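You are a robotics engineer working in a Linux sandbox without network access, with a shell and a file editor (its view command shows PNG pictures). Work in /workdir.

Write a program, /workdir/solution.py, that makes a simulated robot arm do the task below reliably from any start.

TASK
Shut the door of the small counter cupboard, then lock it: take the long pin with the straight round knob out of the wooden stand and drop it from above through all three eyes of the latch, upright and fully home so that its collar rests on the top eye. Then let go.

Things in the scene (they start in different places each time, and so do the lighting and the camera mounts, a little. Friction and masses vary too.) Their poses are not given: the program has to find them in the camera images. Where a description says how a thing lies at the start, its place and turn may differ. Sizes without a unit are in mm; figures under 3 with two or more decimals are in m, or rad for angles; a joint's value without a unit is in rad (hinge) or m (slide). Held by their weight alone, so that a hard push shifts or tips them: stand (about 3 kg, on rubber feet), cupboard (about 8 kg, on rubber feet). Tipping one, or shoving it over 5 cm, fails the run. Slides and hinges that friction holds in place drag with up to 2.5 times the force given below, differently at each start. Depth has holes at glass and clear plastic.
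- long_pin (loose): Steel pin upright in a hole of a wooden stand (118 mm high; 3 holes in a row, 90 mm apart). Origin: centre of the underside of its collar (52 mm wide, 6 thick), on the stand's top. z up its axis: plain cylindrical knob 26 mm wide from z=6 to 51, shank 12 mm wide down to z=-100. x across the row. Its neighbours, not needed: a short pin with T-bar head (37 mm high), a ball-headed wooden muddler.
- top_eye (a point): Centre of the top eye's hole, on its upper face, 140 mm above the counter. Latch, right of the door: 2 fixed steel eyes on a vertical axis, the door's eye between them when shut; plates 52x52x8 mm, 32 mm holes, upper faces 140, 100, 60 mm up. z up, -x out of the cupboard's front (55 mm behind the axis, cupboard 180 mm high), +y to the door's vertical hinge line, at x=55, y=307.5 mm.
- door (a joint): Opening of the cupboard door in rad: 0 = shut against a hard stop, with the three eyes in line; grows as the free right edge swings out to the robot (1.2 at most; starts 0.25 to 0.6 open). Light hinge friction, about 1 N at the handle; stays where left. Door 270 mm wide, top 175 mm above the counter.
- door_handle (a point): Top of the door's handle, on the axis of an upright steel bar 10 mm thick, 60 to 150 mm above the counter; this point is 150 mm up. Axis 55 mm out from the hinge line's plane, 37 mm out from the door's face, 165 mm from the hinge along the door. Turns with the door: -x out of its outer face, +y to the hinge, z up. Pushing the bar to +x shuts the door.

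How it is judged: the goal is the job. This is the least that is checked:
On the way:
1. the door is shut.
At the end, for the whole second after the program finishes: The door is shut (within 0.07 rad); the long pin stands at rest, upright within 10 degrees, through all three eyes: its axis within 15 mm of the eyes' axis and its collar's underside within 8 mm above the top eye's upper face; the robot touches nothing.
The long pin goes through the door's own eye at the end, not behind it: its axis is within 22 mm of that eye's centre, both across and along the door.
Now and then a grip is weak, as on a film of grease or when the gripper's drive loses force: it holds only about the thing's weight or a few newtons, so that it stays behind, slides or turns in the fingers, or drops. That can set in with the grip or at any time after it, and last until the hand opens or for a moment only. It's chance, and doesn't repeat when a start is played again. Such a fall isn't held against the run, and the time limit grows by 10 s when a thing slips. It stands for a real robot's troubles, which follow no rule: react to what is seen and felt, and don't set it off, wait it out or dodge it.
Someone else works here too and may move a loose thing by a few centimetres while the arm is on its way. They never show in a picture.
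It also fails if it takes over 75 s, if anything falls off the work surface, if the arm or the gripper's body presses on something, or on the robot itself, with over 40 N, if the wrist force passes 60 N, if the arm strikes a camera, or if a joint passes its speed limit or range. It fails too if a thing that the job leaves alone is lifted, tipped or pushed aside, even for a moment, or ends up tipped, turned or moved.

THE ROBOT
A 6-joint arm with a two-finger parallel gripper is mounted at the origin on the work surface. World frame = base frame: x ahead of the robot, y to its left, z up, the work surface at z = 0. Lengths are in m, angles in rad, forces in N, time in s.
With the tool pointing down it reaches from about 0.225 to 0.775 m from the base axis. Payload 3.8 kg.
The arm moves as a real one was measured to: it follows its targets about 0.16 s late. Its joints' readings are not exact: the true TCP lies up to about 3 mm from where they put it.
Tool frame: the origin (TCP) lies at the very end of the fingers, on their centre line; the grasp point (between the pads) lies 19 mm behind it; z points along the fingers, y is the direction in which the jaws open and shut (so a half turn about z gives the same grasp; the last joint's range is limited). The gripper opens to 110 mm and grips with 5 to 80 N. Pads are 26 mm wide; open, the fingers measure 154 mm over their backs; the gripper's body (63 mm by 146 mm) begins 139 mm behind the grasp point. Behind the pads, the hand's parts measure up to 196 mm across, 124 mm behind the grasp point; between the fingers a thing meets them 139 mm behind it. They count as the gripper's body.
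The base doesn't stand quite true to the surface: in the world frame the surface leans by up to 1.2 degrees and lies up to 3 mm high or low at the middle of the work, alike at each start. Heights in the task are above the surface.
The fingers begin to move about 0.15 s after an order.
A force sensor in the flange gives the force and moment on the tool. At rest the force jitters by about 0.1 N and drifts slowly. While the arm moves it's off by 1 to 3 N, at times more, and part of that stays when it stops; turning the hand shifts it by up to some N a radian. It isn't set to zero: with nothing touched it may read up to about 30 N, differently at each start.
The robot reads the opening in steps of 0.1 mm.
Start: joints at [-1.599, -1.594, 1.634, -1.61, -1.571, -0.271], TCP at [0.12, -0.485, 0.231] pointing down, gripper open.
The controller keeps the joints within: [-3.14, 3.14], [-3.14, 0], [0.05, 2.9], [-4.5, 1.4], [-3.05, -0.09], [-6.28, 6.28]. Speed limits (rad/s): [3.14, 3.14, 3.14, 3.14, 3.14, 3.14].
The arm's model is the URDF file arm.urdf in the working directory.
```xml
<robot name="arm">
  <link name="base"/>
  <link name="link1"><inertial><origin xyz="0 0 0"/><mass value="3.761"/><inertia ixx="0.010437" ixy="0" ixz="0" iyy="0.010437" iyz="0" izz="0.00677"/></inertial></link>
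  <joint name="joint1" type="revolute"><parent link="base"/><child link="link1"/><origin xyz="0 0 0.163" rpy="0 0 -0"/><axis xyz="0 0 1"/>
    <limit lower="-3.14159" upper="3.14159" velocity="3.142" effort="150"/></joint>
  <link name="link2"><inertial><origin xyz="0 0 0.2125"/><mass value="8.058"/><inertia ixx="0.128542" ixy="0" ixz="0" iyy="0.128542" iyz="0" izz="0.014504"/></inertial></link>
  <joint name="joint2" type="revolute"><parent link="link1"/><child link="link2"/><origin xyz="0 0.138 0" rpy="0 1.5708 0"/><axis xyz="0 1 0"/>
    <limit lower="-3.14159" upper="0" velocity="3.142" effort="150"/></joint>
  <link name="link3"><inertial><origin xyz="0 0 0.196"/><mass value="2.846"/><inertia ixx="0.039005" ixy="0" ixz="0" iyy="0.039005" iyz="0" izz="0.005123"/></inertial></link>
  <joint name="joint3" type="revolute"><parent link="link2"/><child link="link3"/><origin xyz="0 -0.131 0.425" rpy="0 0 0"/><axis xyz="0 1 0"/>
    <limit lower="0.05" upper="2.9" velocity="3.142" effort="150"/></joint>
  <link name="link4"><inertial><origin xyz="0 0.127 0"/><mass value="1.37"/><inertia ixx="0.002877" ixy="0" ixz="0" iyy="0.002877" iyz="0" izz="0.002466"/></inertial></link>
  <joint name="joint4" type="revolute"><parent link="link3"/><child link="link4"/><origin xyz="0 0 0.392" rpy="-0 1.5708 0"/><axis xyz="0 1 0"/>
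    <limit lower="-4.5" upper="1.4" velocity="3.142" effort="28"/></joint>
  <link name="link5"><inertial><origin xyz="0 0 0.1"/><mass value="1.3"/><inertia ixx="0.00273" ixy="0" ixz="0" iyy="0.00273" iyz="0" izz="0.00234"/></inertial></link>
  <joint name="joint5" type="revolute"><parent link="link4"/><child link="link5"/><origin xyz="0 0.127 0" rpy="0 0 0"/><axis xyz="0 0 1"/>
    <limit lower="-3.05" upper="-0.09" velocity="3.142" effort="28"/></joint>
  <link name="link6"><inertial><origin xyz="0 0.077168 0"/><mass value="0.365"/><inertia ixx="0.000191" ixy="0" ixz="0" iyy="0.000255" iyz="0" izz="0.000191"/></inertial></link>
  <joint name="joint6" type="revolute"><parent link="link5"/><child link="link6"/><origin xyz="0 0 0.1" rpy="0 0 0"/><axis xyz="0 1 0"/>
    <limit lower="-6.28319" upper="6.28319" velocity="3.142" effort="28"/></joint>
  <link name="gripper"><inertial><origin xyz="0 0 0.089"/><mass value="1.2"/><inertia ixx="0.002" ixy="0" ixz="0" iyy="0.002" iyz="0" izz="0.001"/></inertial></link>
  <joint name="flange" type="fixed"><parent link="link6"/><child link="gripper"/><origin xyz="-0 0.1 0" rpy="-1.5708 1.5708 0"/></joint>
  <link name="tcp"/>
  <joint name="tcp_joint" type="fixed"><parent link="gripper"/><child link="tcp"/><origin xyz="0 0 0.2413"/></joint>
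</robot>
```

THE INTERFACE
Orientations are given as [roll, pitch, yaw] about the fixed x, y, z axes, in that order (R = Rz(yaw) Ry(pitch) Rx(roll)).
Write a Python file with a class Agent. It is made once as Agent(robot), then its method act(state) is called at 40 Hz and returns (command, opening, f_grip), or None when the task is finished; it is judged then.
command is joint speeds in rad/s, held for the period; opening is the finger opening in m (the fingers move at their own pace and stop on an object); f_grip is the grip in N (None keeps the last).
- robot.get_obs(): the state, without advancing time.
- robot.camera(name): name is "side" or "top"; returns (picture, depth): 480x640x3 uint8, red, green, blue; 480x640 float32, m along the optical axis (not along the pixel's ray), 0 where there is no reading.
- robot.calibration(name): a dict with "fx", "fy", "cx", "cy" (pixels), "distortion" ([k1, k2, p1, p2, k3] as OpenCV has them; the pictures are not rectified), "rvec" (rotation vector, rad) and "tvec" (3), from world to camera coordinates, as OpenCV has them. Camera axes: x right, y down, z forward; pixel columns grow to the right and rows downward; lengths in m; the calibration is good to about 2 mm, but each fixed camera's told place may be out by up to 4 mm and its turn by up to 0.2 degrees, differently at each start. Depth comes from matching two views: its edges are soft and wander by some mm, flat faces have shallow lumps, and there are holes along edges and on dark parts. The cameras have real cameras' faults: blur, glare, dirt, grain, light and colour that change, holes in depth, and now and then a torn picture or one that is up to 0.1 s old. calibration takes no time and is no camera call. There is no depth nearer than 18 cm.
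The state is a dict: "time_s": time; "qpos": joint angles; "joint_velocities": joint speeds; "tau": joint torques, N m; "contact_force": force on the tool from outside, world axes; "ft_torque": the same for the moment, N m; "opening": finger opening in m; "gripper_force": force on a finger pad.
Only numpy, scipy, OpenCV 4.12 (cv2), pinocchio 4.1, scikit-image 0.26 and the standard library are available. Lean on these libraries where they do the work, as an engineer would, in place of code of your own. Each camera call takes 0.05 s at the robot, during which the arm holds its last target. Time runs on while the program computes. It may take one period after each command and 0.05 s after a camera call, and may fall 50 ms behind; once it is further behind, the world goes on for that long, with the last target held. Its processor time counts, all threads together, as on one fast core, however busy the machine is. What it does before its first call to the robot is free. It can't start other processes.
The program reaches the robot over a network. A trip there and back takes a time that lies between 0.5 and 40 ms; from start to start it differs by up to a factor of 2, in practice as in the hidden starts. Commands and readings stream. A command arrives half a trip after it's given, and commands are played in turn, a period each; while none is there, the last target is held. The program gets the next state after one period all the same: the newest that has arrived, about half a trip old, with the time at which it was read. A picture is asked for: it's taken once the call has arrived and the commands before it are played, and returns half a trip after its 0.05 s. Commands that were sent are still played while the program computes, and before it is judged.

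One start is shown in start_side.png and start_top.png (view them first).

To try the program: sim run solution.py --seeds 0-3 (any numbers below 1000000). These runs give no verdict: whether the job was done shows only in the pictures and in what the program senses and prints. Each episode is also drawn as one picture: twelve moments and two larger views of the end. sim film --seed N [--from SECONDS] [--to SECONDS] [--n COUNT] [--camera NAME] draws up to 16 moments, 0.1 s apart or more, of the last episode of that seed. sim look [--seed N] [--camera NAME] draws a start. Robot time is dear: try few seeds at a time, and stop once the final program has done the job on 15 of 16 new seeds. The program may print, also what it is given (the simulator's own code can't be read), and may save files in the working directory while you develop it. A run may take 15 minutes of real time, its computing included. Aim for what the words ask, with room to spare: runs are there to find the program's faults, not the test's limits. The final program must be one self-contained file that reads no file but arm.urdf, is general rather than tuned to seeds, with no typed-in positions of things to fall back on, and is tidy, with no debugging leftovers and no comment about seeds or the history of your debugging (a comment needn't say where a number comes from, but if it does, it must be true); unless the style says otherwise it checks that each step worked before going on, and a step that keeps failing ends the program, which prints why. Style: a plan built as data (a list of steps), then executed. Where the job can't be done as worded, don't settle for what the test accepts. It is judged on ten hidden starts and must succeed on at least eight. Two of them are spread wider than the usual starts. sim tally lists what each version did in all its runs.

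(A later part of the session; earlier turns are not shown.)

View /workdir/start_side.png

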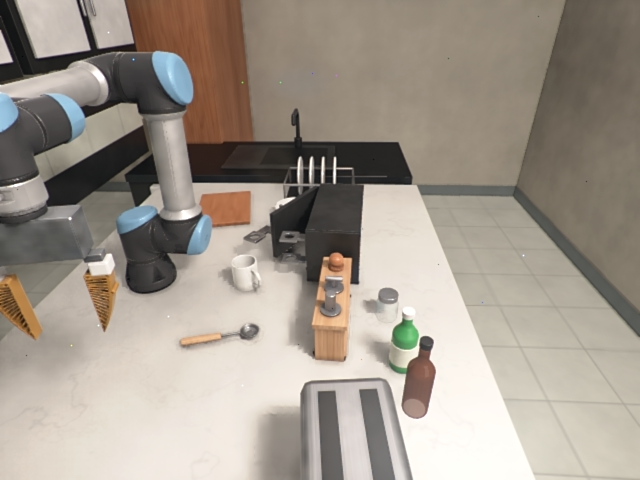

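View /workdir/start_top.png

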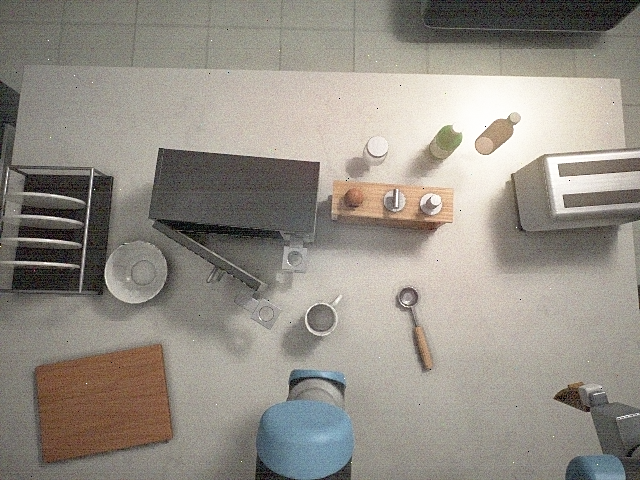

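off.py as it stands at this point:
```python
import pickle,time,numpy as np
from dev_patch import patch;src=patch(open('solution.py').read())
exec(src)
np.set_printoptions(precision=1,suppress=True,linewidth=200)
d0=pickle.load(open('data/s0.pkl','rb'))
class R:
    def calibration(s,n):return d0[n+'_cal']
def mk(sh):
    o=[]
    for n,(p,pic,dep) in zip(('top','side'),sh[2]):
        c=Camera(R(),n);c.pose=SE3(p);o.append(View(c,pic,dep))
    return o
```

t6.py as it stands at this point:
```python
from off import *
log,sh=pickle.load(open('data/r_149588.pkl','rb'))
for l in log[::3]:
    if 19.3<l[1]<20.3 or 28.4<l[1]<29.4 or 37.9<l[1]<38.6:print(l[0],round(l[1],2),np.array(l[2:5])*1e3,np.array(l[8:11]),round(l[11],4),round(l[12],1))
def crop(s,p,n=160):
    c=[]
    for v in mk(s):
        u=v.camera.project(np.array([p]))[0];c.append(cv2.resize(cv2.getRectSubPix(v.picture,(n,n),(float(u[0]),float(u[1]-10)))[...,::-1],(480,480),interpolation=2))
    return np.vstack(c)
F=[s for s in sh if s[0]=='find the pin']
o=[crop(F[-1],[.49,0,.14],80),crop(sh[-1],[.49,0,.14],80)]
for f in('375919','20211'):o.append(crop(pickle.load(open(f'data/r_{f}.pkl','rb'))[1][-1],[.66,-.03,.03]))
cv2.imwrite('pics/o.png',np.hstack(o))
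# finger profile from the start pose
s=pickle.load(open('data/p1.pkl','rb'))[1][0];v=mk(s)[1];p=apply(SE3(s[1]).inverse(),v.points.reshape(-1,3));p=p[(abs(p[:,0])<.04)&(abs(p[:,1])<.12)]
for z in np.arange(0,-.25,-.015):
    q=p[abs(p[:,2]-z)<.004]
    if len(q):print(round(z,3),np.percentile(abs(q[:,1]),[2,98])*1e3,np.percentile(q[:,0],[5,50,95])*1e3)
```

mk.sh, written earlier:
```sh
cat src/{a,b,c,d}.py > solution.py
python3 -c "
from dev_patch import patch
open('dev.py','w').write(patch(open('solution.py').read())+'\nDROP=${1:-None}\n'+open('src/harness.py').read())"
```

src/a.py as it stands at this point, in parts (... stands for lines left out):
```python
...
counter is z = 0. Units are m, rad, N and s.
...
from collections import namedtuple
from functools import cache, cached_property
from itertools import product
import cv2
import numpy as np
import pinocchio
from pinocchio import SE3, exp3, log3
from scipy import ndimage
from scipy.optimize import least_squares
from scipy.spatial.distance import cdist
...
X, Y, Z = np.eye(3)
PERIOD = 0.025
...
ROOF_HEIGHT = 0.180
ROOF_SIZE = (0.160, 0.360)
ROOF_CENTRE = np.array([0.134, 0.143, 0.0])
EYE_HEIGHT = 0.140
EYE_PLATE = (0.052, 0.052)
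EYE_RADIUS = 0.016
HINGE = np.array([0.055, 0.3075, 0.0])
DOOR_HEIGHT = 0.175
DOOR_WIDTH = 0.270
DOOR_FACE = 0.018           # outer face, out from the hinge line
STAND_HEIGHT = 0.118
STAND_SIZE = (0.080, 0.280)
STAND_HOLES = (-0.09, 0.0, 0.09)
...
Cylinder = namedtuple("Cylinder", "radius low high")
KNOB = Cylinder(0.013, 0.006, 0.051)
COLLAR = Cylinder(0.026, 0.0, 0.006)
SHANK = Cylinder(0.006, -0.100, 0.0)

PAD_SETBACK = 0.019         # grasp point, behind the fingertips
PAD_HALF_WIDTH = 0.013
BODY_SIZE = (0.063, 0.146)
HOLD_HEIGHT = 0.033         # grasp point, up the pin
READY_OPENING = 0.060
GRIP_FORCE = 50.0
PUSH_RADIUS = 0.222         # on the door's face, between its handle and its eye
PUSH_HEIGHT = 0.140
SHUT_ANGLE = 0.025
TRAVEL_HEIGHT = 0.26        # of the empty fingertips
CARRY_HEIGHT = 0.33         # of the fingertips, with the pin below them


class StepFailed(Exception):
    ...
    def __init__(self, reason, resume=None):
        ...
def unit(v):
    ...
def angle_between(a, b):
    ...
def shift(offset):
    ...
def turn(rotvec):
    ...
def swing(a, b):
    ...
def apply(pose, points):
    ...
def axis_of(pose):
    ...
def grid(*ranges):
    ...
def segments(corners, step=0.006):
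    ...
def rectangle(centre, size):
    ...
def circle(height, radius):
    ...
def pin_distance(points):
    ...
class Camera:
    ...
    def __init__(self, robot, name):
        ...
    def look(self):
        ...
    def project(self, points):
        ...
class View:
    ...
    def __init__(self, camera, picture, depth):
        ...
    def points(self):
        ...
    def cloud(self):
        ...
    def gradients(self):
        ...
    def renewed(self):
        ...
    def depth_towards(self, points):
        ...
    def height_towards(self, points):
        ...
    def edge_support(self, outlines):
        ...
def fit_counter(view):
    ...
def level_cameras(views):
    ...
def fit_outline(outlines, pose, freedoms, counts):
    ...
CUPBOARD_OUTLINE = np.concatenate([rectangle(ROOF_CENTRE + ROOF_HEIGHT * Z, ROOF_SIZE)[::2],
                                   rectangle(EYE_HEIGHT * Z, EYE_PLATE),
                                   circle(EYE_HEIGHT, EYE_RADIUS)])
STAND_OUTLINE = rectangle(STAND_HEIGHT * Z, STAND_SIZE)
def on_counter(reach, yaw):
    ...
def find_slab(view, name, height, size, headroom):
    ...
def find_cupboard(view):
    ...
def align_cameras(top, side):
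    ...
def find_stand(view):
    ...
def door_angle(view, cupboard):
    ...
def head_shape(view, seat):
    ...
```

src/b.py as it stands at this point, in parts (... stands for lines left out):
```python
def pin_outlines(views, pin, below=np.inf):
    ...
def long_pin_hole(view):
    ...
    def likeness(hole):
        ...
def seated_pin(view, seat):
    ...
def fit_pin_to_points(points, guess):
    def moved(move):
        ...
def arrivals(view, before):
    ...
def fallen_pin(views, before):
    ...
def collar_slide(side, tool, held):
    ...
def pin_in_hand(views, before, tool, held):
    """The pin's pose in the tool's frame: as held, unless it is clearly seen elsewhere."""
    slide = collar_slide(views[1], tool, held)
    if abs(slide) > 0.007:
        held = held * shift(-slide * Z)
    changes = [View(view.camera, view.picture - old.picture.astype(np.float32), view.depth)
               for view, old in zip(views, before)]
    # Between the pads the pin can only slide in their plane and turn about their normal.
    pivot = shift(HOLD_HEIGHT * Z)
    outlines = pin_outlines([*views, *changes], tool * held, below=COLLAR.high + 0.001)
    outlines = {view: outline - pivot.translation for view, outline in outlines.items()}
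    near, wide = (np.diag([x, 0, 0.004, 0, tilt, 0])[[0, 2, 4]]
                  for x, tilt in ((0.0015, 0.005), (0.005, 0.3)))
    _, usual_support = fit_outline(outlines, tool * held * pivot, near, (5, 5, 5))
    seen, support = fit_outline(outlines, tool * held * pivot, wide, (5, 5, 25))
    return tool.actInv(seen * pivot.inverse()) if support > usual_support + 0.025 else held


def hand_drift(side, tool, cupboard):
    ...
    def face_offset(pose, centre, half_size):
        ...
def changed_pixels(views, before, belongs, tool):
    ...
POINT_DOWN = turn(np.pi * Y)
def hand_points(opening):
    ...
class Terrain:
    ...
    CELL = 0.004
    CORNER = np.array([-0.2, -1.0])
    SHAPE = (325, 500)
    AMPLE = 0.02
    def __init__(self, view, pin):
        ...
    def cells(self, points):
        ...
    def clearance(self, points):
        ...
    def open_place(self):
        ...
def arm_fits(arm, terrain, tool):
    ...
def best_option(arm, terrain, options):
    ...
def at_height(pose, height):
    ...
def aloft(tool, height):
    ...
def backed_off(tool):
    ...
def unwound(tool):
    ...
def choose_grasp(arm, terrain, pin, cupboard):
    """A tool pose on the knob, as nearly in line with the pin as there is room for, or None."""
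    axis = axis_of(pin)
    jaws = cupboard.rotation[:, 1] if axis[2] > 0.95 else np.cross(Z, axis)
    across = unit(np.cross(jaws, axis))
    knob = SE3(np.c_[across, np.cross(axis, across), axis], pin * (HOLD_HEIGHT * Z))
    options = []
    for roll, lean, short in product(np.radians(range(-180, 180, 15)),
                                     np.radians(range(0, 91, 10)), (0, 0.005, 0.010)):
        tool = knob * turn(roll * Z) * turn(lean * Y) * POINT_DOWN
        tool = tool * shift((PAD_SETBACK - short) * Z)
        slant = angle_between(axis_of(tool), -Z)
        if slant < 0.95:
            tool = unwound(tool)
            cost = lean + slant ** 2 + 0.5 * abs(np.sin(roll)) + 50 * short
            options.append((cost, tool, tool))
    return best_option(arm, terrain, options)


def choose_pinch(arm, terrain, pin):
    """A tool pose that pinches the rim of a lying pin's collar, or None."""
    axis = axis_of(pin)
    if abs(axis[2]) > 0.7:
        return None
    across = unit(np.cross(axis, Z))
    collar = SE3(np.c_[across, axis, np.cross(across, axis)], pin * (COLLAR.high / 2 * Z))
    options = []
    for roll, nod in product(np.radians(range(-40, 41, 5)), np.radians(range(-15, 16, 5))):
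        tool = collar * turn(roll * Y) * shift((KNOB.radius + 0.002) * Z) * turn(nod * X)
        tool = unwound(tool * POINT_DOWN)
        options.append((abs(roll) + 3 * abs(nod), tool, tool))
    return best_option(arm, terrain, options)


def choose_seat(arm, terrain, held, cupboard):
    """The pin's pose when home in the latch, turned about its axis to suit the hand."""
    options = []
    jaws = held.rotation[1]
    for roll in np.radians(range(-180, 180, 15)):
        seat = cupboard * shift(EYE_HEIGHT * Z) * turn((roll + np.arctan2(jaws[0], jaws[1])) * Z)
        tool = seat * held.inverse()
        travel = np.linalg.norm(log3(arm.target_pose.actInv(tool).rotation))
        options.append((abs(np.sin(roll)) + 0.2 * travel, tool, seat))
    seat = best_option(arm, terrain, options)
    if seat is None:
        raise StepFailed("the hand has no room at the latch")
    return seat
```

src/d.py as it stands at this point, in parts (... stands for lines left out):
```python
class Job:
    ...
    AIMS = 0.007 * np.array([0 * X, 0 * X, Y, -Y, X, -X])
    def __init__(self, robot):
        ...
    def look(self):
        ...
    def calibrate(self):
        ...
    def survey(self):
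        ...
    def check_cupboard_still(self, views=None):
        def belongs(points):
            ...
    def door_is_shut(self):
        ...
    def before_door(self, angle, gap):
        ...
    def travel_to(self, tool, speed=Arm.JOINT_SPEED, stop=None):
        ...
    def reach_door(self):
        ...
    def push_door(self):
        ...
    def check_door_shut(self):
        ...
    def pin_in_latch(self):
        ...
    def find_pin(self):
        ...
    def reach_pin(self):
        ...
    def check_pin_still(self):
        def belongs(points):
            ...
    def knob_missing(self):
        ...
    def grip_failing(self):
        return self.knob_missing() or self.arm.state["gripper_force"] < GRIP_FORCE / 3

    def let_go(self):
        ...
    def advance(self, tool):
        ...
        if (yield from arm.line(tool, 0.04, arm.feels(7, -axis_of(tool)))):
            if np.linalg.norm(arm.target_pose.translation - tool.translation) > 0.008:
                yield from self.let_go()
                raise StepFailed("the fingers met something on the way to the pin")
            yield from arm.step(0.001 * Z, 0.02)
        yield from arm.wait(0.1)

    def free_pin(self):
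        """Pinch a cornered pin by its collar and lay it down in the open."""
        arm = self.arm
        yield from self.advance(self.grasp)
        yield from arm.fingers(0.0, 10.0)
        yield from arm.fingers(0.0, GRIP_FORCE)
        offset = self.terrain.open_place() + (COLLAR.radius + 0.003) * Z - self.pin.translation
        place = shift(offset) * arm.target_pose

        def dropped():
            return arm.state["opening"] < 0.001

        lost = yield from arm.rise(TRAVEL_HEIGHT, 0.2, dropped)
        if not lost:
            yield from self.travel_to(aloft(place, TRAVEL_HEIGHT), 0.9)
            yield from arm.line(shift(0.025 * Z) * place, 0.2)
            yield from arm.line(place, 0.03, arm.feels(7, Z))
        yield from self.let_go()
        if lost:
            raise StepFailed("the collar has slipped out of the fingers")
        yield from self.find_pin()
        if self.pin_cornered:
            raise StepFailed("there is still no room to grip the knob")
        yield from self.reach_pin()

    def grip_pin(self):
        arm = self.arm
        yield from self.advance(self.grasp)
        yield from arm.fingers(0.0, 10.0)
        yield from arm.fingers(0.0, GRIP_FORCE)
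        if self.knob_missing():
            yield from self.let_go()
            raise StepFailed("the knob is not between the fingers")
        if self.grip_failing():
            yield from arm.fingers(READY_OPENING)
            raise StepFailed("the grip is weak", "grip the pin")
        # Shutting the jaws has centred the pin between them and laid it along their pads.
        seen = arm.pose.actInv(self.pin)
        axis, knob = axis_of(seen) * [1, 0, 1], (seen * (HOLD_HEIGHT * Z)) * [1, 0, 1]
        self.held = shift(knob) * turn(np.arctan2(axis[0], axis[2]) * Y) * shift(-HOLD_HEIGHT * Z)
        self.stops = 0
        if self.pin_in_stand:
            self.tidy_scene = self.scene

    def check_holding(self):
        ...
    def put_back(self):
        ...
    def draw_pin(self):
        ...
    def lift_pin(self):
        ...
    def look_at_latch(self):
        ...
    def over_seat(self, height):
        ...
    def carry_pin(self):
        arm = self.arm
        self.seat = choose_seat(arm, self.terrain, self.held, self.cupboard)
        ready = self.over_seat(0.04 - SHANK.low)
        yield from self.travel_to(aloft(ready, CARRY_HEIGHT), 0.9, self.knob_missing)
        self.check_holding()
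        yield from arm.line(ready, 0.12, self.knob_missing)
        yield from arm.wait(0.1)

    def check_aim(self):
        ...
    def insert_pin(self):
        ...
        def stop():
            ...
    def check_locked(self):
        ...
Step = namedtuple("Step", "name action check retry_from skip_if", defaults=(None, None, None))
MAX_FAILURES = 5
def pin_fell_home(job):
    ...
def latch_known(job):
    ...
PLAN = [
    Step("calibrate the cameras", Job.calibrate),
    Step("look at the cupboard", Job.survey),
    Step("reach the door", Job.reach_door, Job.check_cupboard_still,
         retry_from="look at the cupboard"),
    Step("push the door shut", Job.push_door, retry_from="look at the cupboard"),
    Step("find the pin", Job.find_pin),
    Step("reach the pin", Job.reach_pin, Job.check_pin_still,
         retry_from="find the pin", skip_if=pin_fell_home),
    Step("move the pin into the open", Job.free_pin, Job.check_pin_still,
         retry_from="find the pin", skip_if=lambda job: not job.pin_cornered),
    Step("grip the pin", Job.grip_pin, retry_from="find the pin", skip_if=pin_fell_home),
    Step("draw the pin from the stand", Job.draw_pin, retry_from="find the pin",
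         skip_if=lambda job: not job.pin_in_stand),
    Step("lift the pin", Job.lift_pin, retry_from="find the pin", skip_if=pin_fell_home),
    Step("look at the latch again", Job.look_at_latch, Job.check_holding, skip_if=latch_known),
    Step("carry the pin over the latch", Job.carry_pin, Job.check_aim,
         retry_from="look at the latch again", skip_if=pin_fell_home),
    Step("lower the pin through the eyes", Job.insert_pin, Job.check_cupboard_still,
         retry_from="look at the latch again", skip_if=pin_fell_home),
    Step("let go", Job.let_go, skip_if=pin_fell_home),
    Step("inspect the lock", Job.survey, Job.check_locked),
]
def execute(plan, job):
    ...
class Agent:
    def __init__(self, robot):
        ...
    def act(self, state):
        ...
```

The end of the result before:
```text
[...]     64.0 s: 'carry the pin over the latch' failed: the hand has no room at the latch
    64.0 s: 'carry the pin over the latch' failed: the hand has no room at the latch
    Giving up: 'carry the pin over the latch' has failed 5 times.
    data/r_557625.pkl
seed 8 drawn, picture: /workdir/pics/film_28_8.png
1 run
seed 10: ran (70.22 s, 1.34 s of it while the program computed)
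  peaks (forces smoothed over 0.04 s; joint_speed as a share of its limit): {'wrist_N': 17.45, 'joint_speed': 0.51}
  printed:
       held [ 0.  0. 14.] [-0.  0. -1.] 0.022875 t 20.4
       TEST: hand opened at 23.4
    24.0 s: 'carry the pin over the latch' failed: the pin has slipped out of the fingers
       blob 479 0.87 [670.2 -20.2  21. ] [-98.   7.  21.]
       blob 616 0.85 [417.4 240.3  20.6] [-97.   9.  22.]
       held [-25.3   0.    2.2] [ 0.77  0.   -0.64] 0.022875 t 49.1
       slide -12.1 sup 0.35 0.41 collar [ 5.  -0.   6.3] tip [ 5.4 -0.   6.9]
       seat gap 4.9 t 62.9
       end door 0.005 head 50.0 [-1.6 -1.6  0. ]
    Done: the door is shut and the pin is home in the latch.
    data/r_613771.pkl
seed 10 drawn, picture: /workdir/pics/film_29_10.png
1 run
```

```bash
cd /workdir; cat > t9.py <<'E'
from off import *
log,sh=pickle.load(open('data/r_557625.pkl','rb'))
for l in log[::6]:
    if 31.3<l[1]<33.4 or 43<l[1]<45:print(l[0][:9],round(l[1],2),np.array(l[2:5])*1e3,np.array(l[8:11]),round(l[11],4),round(l[12],1))
F=[s for s in sh if s[0]=='find the pin'];ref=mk(F[0]);v=mk(sh[-2]);p=fallen_pin(v,ref);cup=find_cupboard(v[0]);T=Terrain(v[0],p);arm=Arm(d0['st'])
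g=choose_grasp(arm,T,p,cup);arm.target=arm.posture(g);held=g.actInv(p);jaws=held.rotation[1]
for roll in range(-180,180,15):
    tool=cup*shift(.14*Z)*turn((np.radians(roll)+np.arctan2(jaws[0],jaws[1]))*Z)*held.inverse();ps=(tool,backed_off(tool),aloft(tool,.33))
    c=min(T.clearance(apply(q,hand_points(.06))) for q in ps)
    if c>0:print(roll,axis_of(tool),round(c,3),[arm_fits(arm,T,q) for q in ps],arm.posture(tool))
E
python3 t9.py
```

View /workdir/pics/film_29_10.png

```text
move the  31.37 [713.5 -65.9  47.3] [0.6 1.8 7.1] 0.06 0.0
move the  31.52 [713.  -67.4  41.8] [0.8 2.1 6.6] 0.06 0.0
move the  31.67 [712.8 -68.2  38.8] [0.2 2.3 7.2] 0.06 0.0
move the  31.82 [712.7 -68.4  38.2] [0.6 1.7 7.1] 0.06 0.0
move the  31.97 [712.8 -68.5  38.1] [0.7 1.4 6.7] 0.06 0.0
move the  32.12 [712.8 -68.5  38.1] [0.6 1.7 6.8] 0.0484 0.0
move the  32.27 [712.7 -68.5  38.1] [1.6 2.3 6.6] 0.0045 10.6
move the  32.42 [712.7 -68.5  38.1] [0.1 1.5 7.3] 0.0045 10.0
move the  32.57 [712.7 -68.5  38.1] [0.2 1.5 7.1] 0.0045 10.1
move the  32.72 [712.7 -68.5  38.1] [0.1 1.6 7. ] 0.0045 10.1
move the  32.87 [712.7 -68.5  38.1] [0.1 1.6 7.1] 0.0045 10.1
move the  33.02 [712.6 -68.4  39.7] [0.2 1.7 6.2] 0.0043 10.1
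move the  33.17 [712.6 -68.4  54. ] [-0.   1.7  5. ] 0.0008 0.0
move the  33.32 [713.9 -68.7  71.9] [-0.1  1.9 10.3] 0.0005 0.0
move the  43.02 [713.5 -67.4  41.8] [0.3 1.8 6.9] 0.06 0.0
move the  43.17 [713.2 -68.3  38.7] [0.1 1.1 7.9] 0.06 0.0
move the  43.33 [713.2 -68.5  38.1] [0.4 1.1 7.2] 0.06 0.0
move the  43.48 [713.2 -68.5  38. ] [0.3 1.2 7.2] 0.06 0.0
move the  43.62 [713.2 -68.5  38. ] [0.4 1.2 7.3] 0.0484 0.0
move the  43.77 [713.2 -68.5  38. ] [2.4 2.6 7.4] 0.0045 10.7
move the  43.92 [713.2 -68.5  38. ] [0.5 1.3 7.5] 0.0045 9.9
move the  44.08 [713.2 -68.5  38. ] [0.4 1.2 8.3] 0.0013 44.4
move the  44.23 [713.2 -68.5  38. ] [0.5 1.4 7.8] 0.0011 46.2
move the  44.38 [713.2 -68.5  38. ] [0.5 1.3 7.6] 0.0011 46.3
move the  44.52 [712.9 -68.4  39.4] [0.6 2.  2.3] 0.0011 46.0
move the  44.67 [712.8 -68.4  53.5] [0.5 1.3 3.3] 0.0011 46.1
move the  44.83 [713.2 -68.4  80.5] [-0.8  2.6  3.8] 0.0011 46.1
move the  44.98 [713.4 -68.5 110.4] [0.1 1.2 3.3] 0.0011 46.2
   blob 672 0.8 [348.9 167.9  19.5] [ 96.  19. -19.]
-60 [ 0.6 -0.8 -0. ] 0.004 [False, False, False] None
-45 [ 0.8 -0.6 -0. ] 0.012 [False, False, np.False_] None
-30 [ 0.9 -0.4 -0. ] 0.012 [False, False, np.False_] None
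-15 [ 1.  -0.2 -0. ] 0.016 [False, False, np.False_] None
30 [ 0.8  0.6 -0. ] 0.012 [False, False, False] None
45 [ 0.6  0.8 -0. ] 0.016 [False, np.True_, False] [-0.9 -1.4  2.3 -0.9 -0.2 -3.1]
```

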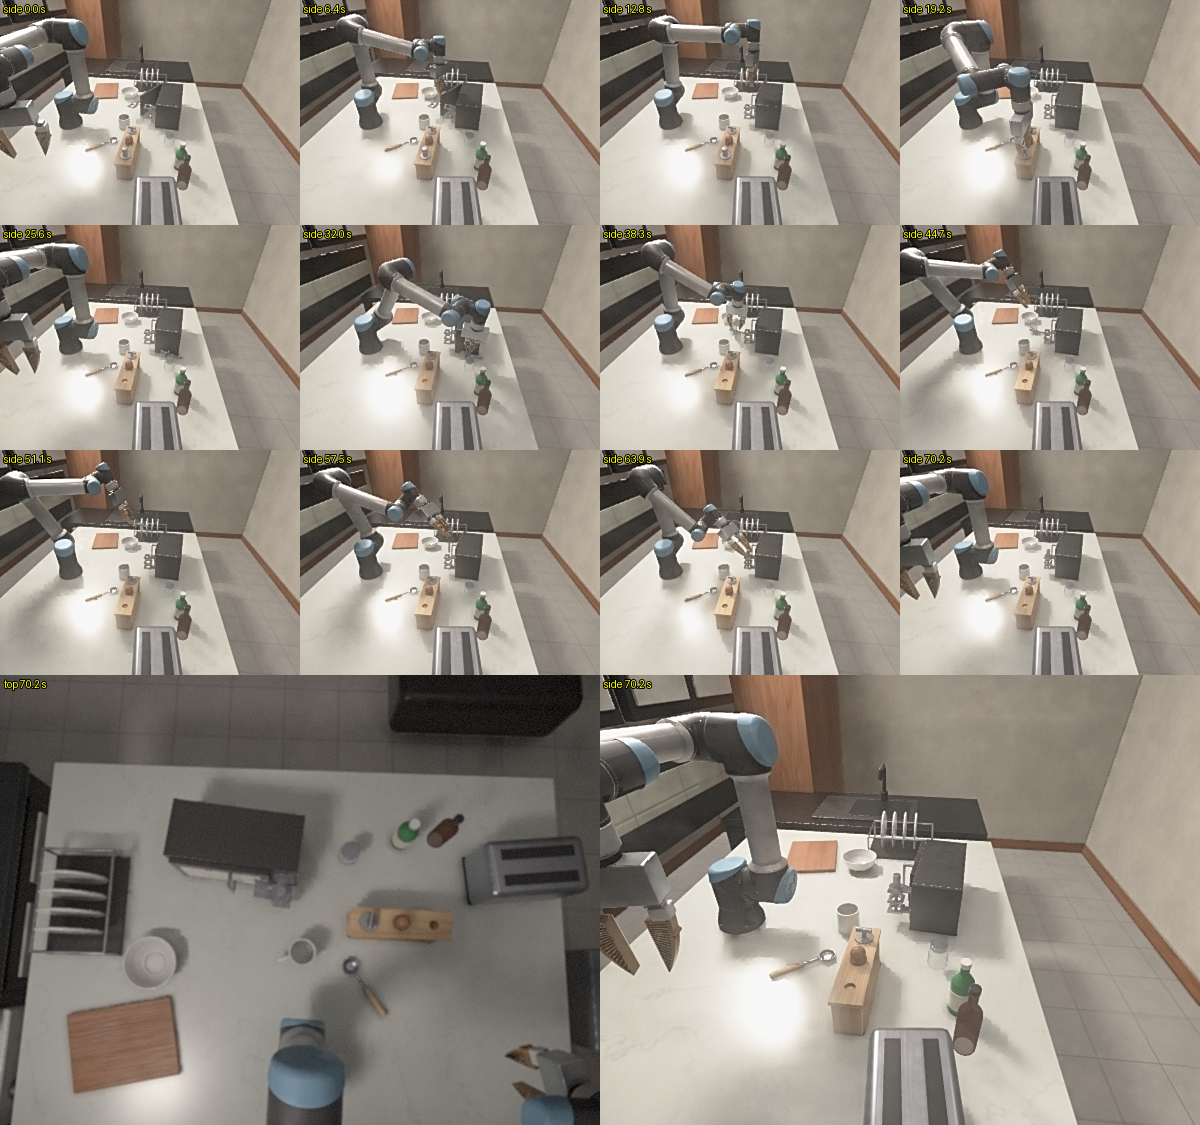

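```bash
cd /workdir; python3 - <<'E'
def edit(f,*prs):
    s=open(f).read()
    for a,b in prs:
        assert a in s,a
        s=s.replace(a,b)
    open(f,'w').write(s)
edit('src/a.py',("PUSH_RADIUS =","PINCH_FORCE = 35.0\nPUSH_RADIUS ="))
edit('src/b.py',("range(0, 91, 10)","range(0, 81, 10)"),
("""            options.append((cost, tool, tool))
    return best_option(arm, terrain, options)
""","""            options.append((cost, tool, tool))
    tool = best_option(arm, terrain, options)
    if tool is None or choose_seat(arm, terrain, tool.actInv(pin), cupboard) is None:
        return None
    return tool
"""),
("A tool pose on the knob, as nearly in line with the pin as there is room for, or None.","A tool pose on the knob that has room both here and at the latch, or None."),
('''    seat = best_option(arm, terrain, options)
    if seat is None:
        raise StepFailed("the hand has no room at the latch")
    return seat
''','''    return best_option(arm, terrain, options)
'''),("to suit the hand.","to suit the hand, or None."),
("def choose_seat",'''def choose_bed(arm, terrain, pin):
    """A pose in the open for a lying pin, turned so that its knob is easy to grip, or None."""
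    place = shift(terrain.open_place() + (COLLAR.radius + 0.002) * Z)
    options = []
    for yaw in np.radians(range(-180, 180, 20)):
        bed = place * turn(yaw * Z) * SE3(pin.rotation, np.zeros(3))
        x, y, _ = axis_of(bed)
        tool = shift(bed * (HOLD_HEIGHT * Z)) * turn(np.arctan2(y, x) * Z) * turn(0.85 * Y)
        options.append((0.1 * abs(yaw), unwound(tool * POINT_DOWN), bed))
    return best_option(arm, terrain, options)


def choose_seat'''),
("    if abs(slide) > 0.007:","    # Slanting fingers come too close to the collar to be told from it.\n    if abs(slide) > 0.007 and axis_of(held)[2] < -0.9:"))
edit('src/d.py',
('''        yield from self.advance(self.grasp)
        yield from arm.fingers(0.0, 10.0)
        yield from arm.fingers(0.0, GRIP_FORCE)
        offset = self.terrain.open_place() + (COLLAR.radius + 0.003) * Z - self.pin.translation
        place = shift(offset) * arm.target_pose

        def dropped():
            return arm.state["opening"] < 0.001

        lost = yield from arm.rise(TRAVEL_HEIGHT, 0.2, dropped)
''','''        bed = choose_bed(arm, self.terrain, self.pin)
        if bed is None:
            raise StepFailed("there is no open place to lay the pin")
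        yield from self.advance(self.grasp)
        yield from self.squeeze(PINCH_FORCE)
        place = bed * self.pin.actInv(arm.target_pose)
        lost = yield from arm.rise(TRAVEL_HEIGHT, 0.2, lambda: arm.state["gripper_force"] < 1)
'''),
('''        yield from arm.fingers(0.0, 10.0)
        yield from arm.fingers(0.0, GRIP_FORCE)
''','''        yield from self.squeeze(GRIP_FORCE)
'''),
('''        if self.grip_failing():
            yield from arm.fingers(READY_OPENING)
            raise StepFailed("the grip is weak", "grip the pin")
''',''),
("    def free_pin",'''    def squeeze(self, force):
        """Shut the fingers, gently at first, and afresh if the pads don't reach the force."""
        arm = self.arm
        for _ in range(3):
            yield from arm.fingers(0.0, 10.0)
            yield from arm.fingers(0.0, force)
            reached = arm.state["gripper_force"]
            if reached > force / 2:
                return
            print(f"{arm.state['time_s']:.1f} s: the pads press with only {reached:.0f} N")
            if reached < 0.5:
                break
            yield from arm.fingers(READY_OPENING)
        yield from self.let_go()
        raise StepFailed("the fingers get no firm hold of the pin")

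    def free_pin'''),
("GRIP_FORCE / 3","GRIP_FORCE / 2"),
("        ready = self.over_seat(0.04","""        if self.seat is None:
            self.latch_in_doubt = True
            raise StepFailed("the hand has no room at the latch")
        ready = self.over_seat(0.04"""))
E
mv data/r_* data/old; bash mk.sh "(\"carry\",0.2,0.7)"; sim run dev.py --seeds 8 | grep -v 'changed [0-9]\{1,2\}$';  bash mk.sh;  sim run dev.py --seeds 2 | grep -v 'changed [0-9]\{1,2\}$'; sim run dev.py --seeds 20-25 | grep -v 'changed [0-9]\{1,2\}$'
```

```text
seed 8: ran (53.18 s, 0.88 s of it while the program computed)
  peaks (forces smoothed over 0.04 s; joint_speed as a share of its limit): {'wrist_N': 17.13, 'joint_speed': 0.51}
  printed:
    20.8 s: the pads press with only 10 N
       held [-0.  0. 14.] [ 0.  0. -1.] 0.021500000000000002 t 22.2
       TEST: hand opened at 25.3
    25.9 s: 'carry the pin over the latch' failed: the pin has slipped out of the fingers
       blob 534 0.88 [ 614.9 -126.5   22.2] [ 82. -53.  21.]
       held [31.   0.  -7.7] [-0.94  0.   -0.34] 0.02075 t 33.9
       slide -4.5 sup 0.41 0.42 collar [ 2.8  0.  -3.3] tip [-0.1  0.   3.8]
       seat gap 0.9 t 46.7
       end door 0.006 head 50.7 [ 2.1 -5.7  0. ]
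    Done: the door is shut and the pin is home in the latch.
    data/r_675702.pkl
seed 8 drawn, picture: /workdir/pics/film_30_8.png
1 run
seed 2: ran (37.74 s, 0.64 s of it while the program computed)
  peaks (forces smoothed over 0.04 s; joint_speed as a share of its limit): {'wrist_N': 16.08, 'joint_speed': 0.52}; upsets: ['cupboard was moved 19 mm at 9.5 s']
  printed:
       held [ 0.  0. 14.] [-0.  0. -1.] 0.023 t 20.9
       slide -2.4 sup 0.51 0.51 collar [ 1.   0.  -5.1] tip [ 0.5 -0.  -5.1]
       seat gap -0.5 t 32.4
       end door 0.005 head 49.1 [1.  1.1 0. ]
    Done: the door is shut and the pin is home in the latch.
    data/r_901088.pkl
seed 2 drawn, picture: /workdir/pics/film_31_2.png
1 run
seed 20: ran (36.38 s, 0.61 s of it while the program computed)
  peaks (forces smoothed over 0.04 s; joint_speed as a share of its limit): {'wrist_N': 15.9, 'joint_speed': 0.51}; upsets: ['cupboard was moved 26 mm at 5.3 s']
  printed:
    18.4 s: the pads press with only 8 N
       held [ 0.  0. 14.] [-0.  0. -1.] 0.021375 t 19.7
       slide -2.0 sup 0.45 0.45 collar [-0.1 -0.  -2.5] tip [-1.5 -0.  -2.5]
       seat gap 0.5 t 31.0
       end door 0.004 head 48.8 [-0.8 -3.5  0. ]
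    Done: the door is shut and the pin is home in the latch.
    data/r_59152.pkl
seed 21: ran (37.79 s, 0.69 s of it while the program computed)
  peaks (forces smoothed over 0.04 s; joint_speed as a share of its limit): {'wrist_N': 17.3, 'joint_speed': 0.51}
  printed:
       held [ 0.  0. 14.] [-0.  0. -1.] 0.023 t 20.7
       slide -1.8 sup 0.53 0.52 collar [-4.1  0.  -2.3] tip [-1.2 -0.  -2.4]
       seat gap -0.8 t 32.2
       end door 0.002 head 49.3 [1.6 1.3 0. ]
    Done: the door is shut and the pin is home in the latch.
    data/r_322951.pkl
seed 22: ran (37.84 s, 0.59 s of it while the program computed)
  peaks (forces smoothed over 0.04 s; joint_speed as a share of its limit): {'wrist_N': 18.47, 'joint_speed': 0.51}
  printed:
       held [-0.  0. 14.] [ 0.  0. -1.] 0.023 t 20.6
       slide -3.2 sup 0.57 0.57 collar [-2.4 -0.   0.3] tip [-3.2 -0.   0.3]
       seat gap -0.6 t 32.2
       end door 0.000 head 49.1 [2.3 1.6 0. ]
    Done: the door is shut and the pin is home in the latch.
    data/r_550274.pkl
seed 23: ran (38.93 s, 0.71 s of it while the program computed)
  peaks (forces smoothed over 0.04 s; joint_speed as a share of its limit): {'wrist_N': 14.93, 'joint_speed': 0.52}; upsets: ['cupboard was moved 27 mm at 5.4 s']
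  printed:
    21.9 s: the pads press with only 6 N
       held [ 0.  0. 19.] [-0.  0. -1.] 0.021375 t 23.2
       slide 8.5 sup 0.52 0.53 collar [-1.  -0.   4.8] tip [-7.  -0.   4.6]
       seat gap 1.5 t 33.7
       end door 0.009 head 50.5 [ 2.4 -3.5  0. ]
    Done: the door is shut and the pin is home in the latch.
    data/r_2672.pkl
seed 24: ran (34.83 s, 0.53 s of it while the program computed)
  peaks (forces smoothed over 0.04 s; joint_speed as a share of its limit): {'wrist_N': 16.14, 'joint_speed': 0.52}; upsets: ['cupboard was moved 35 mm at 5.9 s']
  printed:
       held [-0.  0. 14.] [ 0.  0. -1.] 0.023 t 18.1
       slide -0.5 sup 0.63 0.63 collar [-1.5  0.   0.5] tip [-1.6 -0.   0.5]
       seat gap 0.1 t 29.3
       end door 0.004 head 48.6 [ 1.6 -1.3  0. ]
    Done: the door is shut and the pin is home in the latch.
    data/r_103791.pkl
seed 25: ran (36.1 s, 0.56 s of it while the program computed)
  peaks (forces smoothed over 0.04 s; joint_speed as a share of its limit): {'wrist_N': 17.03, 'joint_speed': 0.52}
  printed:
       held [ 0.  0. 14.] [ 0.  0. -1.] 0.021375 t 19.4
       slide -1.2 sup 0.55 0.55 collar [-0.5 -0.  -2. ] tip [-0.3 -0.  -2. ]
       seat gap -0.5 t 30.7
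       end door -0.003 head 48.1 [3.1 0.4 0. ]
    Done: the door is shut and the pin is home in the latch.
    data/r_828685.pkl
seed 20 drawn, picture: /workdir/pics/film_37_20.png
seed 21 drawn, picture: /workdir/pics/film_37_21.png
seed 22 drawn, picture: /workdir/pics/film_37_22.png
seed 23 drawn, picture: /workdir/pics/film_37_23.png
seed 24 drawn, picture: /workdir/pics/film_37_24.png
seed 25 drawn, picture: /workdir/pics/film_37_25.png
6 run
```

```bash
cd /workdir; cat > t6.py <<'E'
from off import *
log,sh=pickle.load(open('data/r_2672.pkl','rb'))
for l in log[::3]:
    if 20.2<l[1]<22 or 22.9<l[1]<24.5:print(l[0][:8],round(l[1],2),np.array(l[2:5])*1e3,np.array(l[8:11]),round(l[11],4),round(l[12],1))
print([(round(l[1],1),round(l[12])) for l in log if 23.2<l[1]<33 and l[12]<45])
def crop(s,p,n=100):
    c=[]
    for v in mk(s):
        u=v.camera.project(np.array([p]))[0];c.append(cv2.resize(cv2.getRectSubPix(v.picture,(n,n),(float(u[0]),float(u[1]-10)))[...,::-1],(450,450),interpolation=2))
    return np.vstack(c)
S={s[0][:9]:s for s in sh};p=S['reach the'][1][:3,3]-.06*Z
cv2.imwrite('pics/o.png',np.hstack([crop(S['find the '],p),crop(S['reach the'],p),crop(S['carry the'],S['carry the'][1][:3,3]-.1*Z),crop(sh[-1],p)]))
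E
python3 t6.py; sim film --seed 23 --from 20 --to 25 --n 6
```

View /workdir/pics/o.png

```text
grip the 20.27 [ 553.5 -158.   156.6] [-15.1  10.4  -0.6] 0.06 0.0
grip the 20.35 [ 553.5 -158.   153.6] [-14.6   9.6  -0.6] 0.06 0.0
grip the 20.43 [ 553.5 -158.   150.6] [-14.4  10.2   0.3] 0.06 0.0
grip the 20.5 [ 553.5 -158.   147.6] [-14.4  10.3   0.8] 0.06 0.0
grip the 20.57 [ 553.5 -158.   144.6] [-14.8  11.   -0.2] 0.06 0.0
grip the 20.65 [ 553.5 -158.   141.8] [-15.1  10.2  -0.1] 0.06 0.0
grip the 20.73 [ 553.5 -157.9  139.5] [-15.6  10.7  -0.4] 0.06 0.0
grip the 20.8 [ 553.5 -157.9  138.1] [-14.8  11.4  -0.3] 0.06 0.0
grip the 20.88 [ 553.5 -157.9  137.4] [-14.8  10.7  -0.1] 0.06 0.0
grip the 20.95 [ 553.5 -157.9  137.2] [-14.6  10.6   0. ] 0.06 0.0
grip the 21.02 [ 553.5 -157.9  137.1] [-14.4  10.9   0. ] 0.06 0.0
grip the 21.1 [ 553.5 -158.   137. ] [-14.   10.5  -0. ] 0.06 0.0
grip the 21.18 [ 553.5 -158.   137. ] [-14.3  10.6   0.1] 0.06 0.0
grip the 21.25 [ 553.5 -158.   137. ] [-14.3  10.9  -0. ] 0.0553 0.0
grip the 21.32 [ 553.6 -157.7  137. ] [-13.6  12.9   1.4] 0.0309 0.3
grip the 21.4 [ 553.5 -157.9  137. ] [-14.3  10.6   0.4] 0.024 10.0
grip the 21.48 [ 553.5 -157.9  137. ] [-14.3  10.7   0.2] 0.024 10.0
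grip the 21.55 [ 553.5 -157.9  137. ] [-14.2  10.7   0.3] 0.0224 27.8
grip the 21.62 [ 553.5 -158.   137. ] [-14.3  10.6   0.3] 0.0245 6.7
grip the 21.7 [ 553.5 -158.   137. ] [-14.3  10.7   0.4] 0.0245 6.2
grip the 21.77 [ 553.5 -158.   137. ] [-14.1  10.5   0.2] 0.0246 6.1
grip the 21.85 [ 553.5 -158.   137. ] [-14.   10.6  -0.1] 0.0246 6.1
grip the 21.93 [ 553.5 -158.   137. ] [-14.3  10.9   0.4] 0.0246 6.1
grip the 22.98 [ 553.5 -157.9  137. ] [-14.2  10.8   0. ] 0.0214 50.0
grip the 23.05 [ 553.5 -157.9  137. ] [-14.5  10.8   0.1] 0.0214 50.0
grip the 23.12 [ 553.5 -157.9  137. ] [-14.2  10.8   0.2] 0.0214 50.0
draw the 23.2 [ 553.5 -157.9  137. ] [-14.1  10.4   0.1] 0.0214 50.0
draw the 23.27 [ 553.5 -157.9  137. ] [-14.3  10.8   0.2] 0.0214 50.0
draw the 23.35 [ 553.5 -157.9  137.1] [-14.1  10.5  -1.9] 0.0214 50.0
draw the 23.43 [ 553.3 -157.8  137.8] [-14.   11.   -3.3] 0.0214 50.0
draw the 23.5 [ 553.2 -157.8  140.7] [-14.3  10.3  -4.1] 0.0214 50.0
draw the 23.57 [ 553.3 -157.8  146.2] [-14.7  11.1  -4.1] 0.0214 50.0
draw the 23.65 [ 553.4 -157.9  153.6] [-14.8  11.   -4.3] 0.0214 50.0
draw the 23.73 [ 553.4 -157.9  161.9] [-14.5  10.4  -4.9] 0.0214 50.0
draw the 23.8 [ 553.5 -157.9  170.6] [-14.4  10.5  -4.3] 0.0214 50.0
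draw the 23.88 [ 553.5 -157.9  179.4] [-14.6   9.3  -3.5] 0.0214 50.0
draw the 23.95 [ 553.5 -157.9  188.3] [-15.5  10.   -3.7] 0.0214 50.0
draw the 24.02 [ 553.5 -157.9  197.1] [-14.4  11.3  -3.7] 0.0214 50.0
draw the 24.1 [ 553.6 -158.   205.1] [-15.1   9.7  -2.6] 0.0214 50.0
draw the 24.18 [ 553.6 -158.   211. ] [-13.6  11.5  -2.3] 0.0214 50.0
draw the 24.25 [ 553.6 -158.   214.4] [-13.8  11.   -3.1] 0.0214 50.0
draw the 24.32 [ 553.5 -157.9  215.9] [-14.3  10.6  -3.5] 0.0214 50.0
draw the 24.4 [ 553.4 -157.9  216.4] [-13.9  10.6  -4.2] 0.0214 50.0
lift the 24.48 [ 553.4 -157.9  216.6] [-14.2  10.6  -4.5] 0.0214 50.0
[(26.0, 41), (26.0, 30), (26.1, 27), (26.1, 26), (26.1, 25), (26.1, 25), (26.2, 25), (26.2, 25), (26.2, 25), (26.2, 25), (26.3, 25)]
picture: /workdir/pics/part_0_23.png
```

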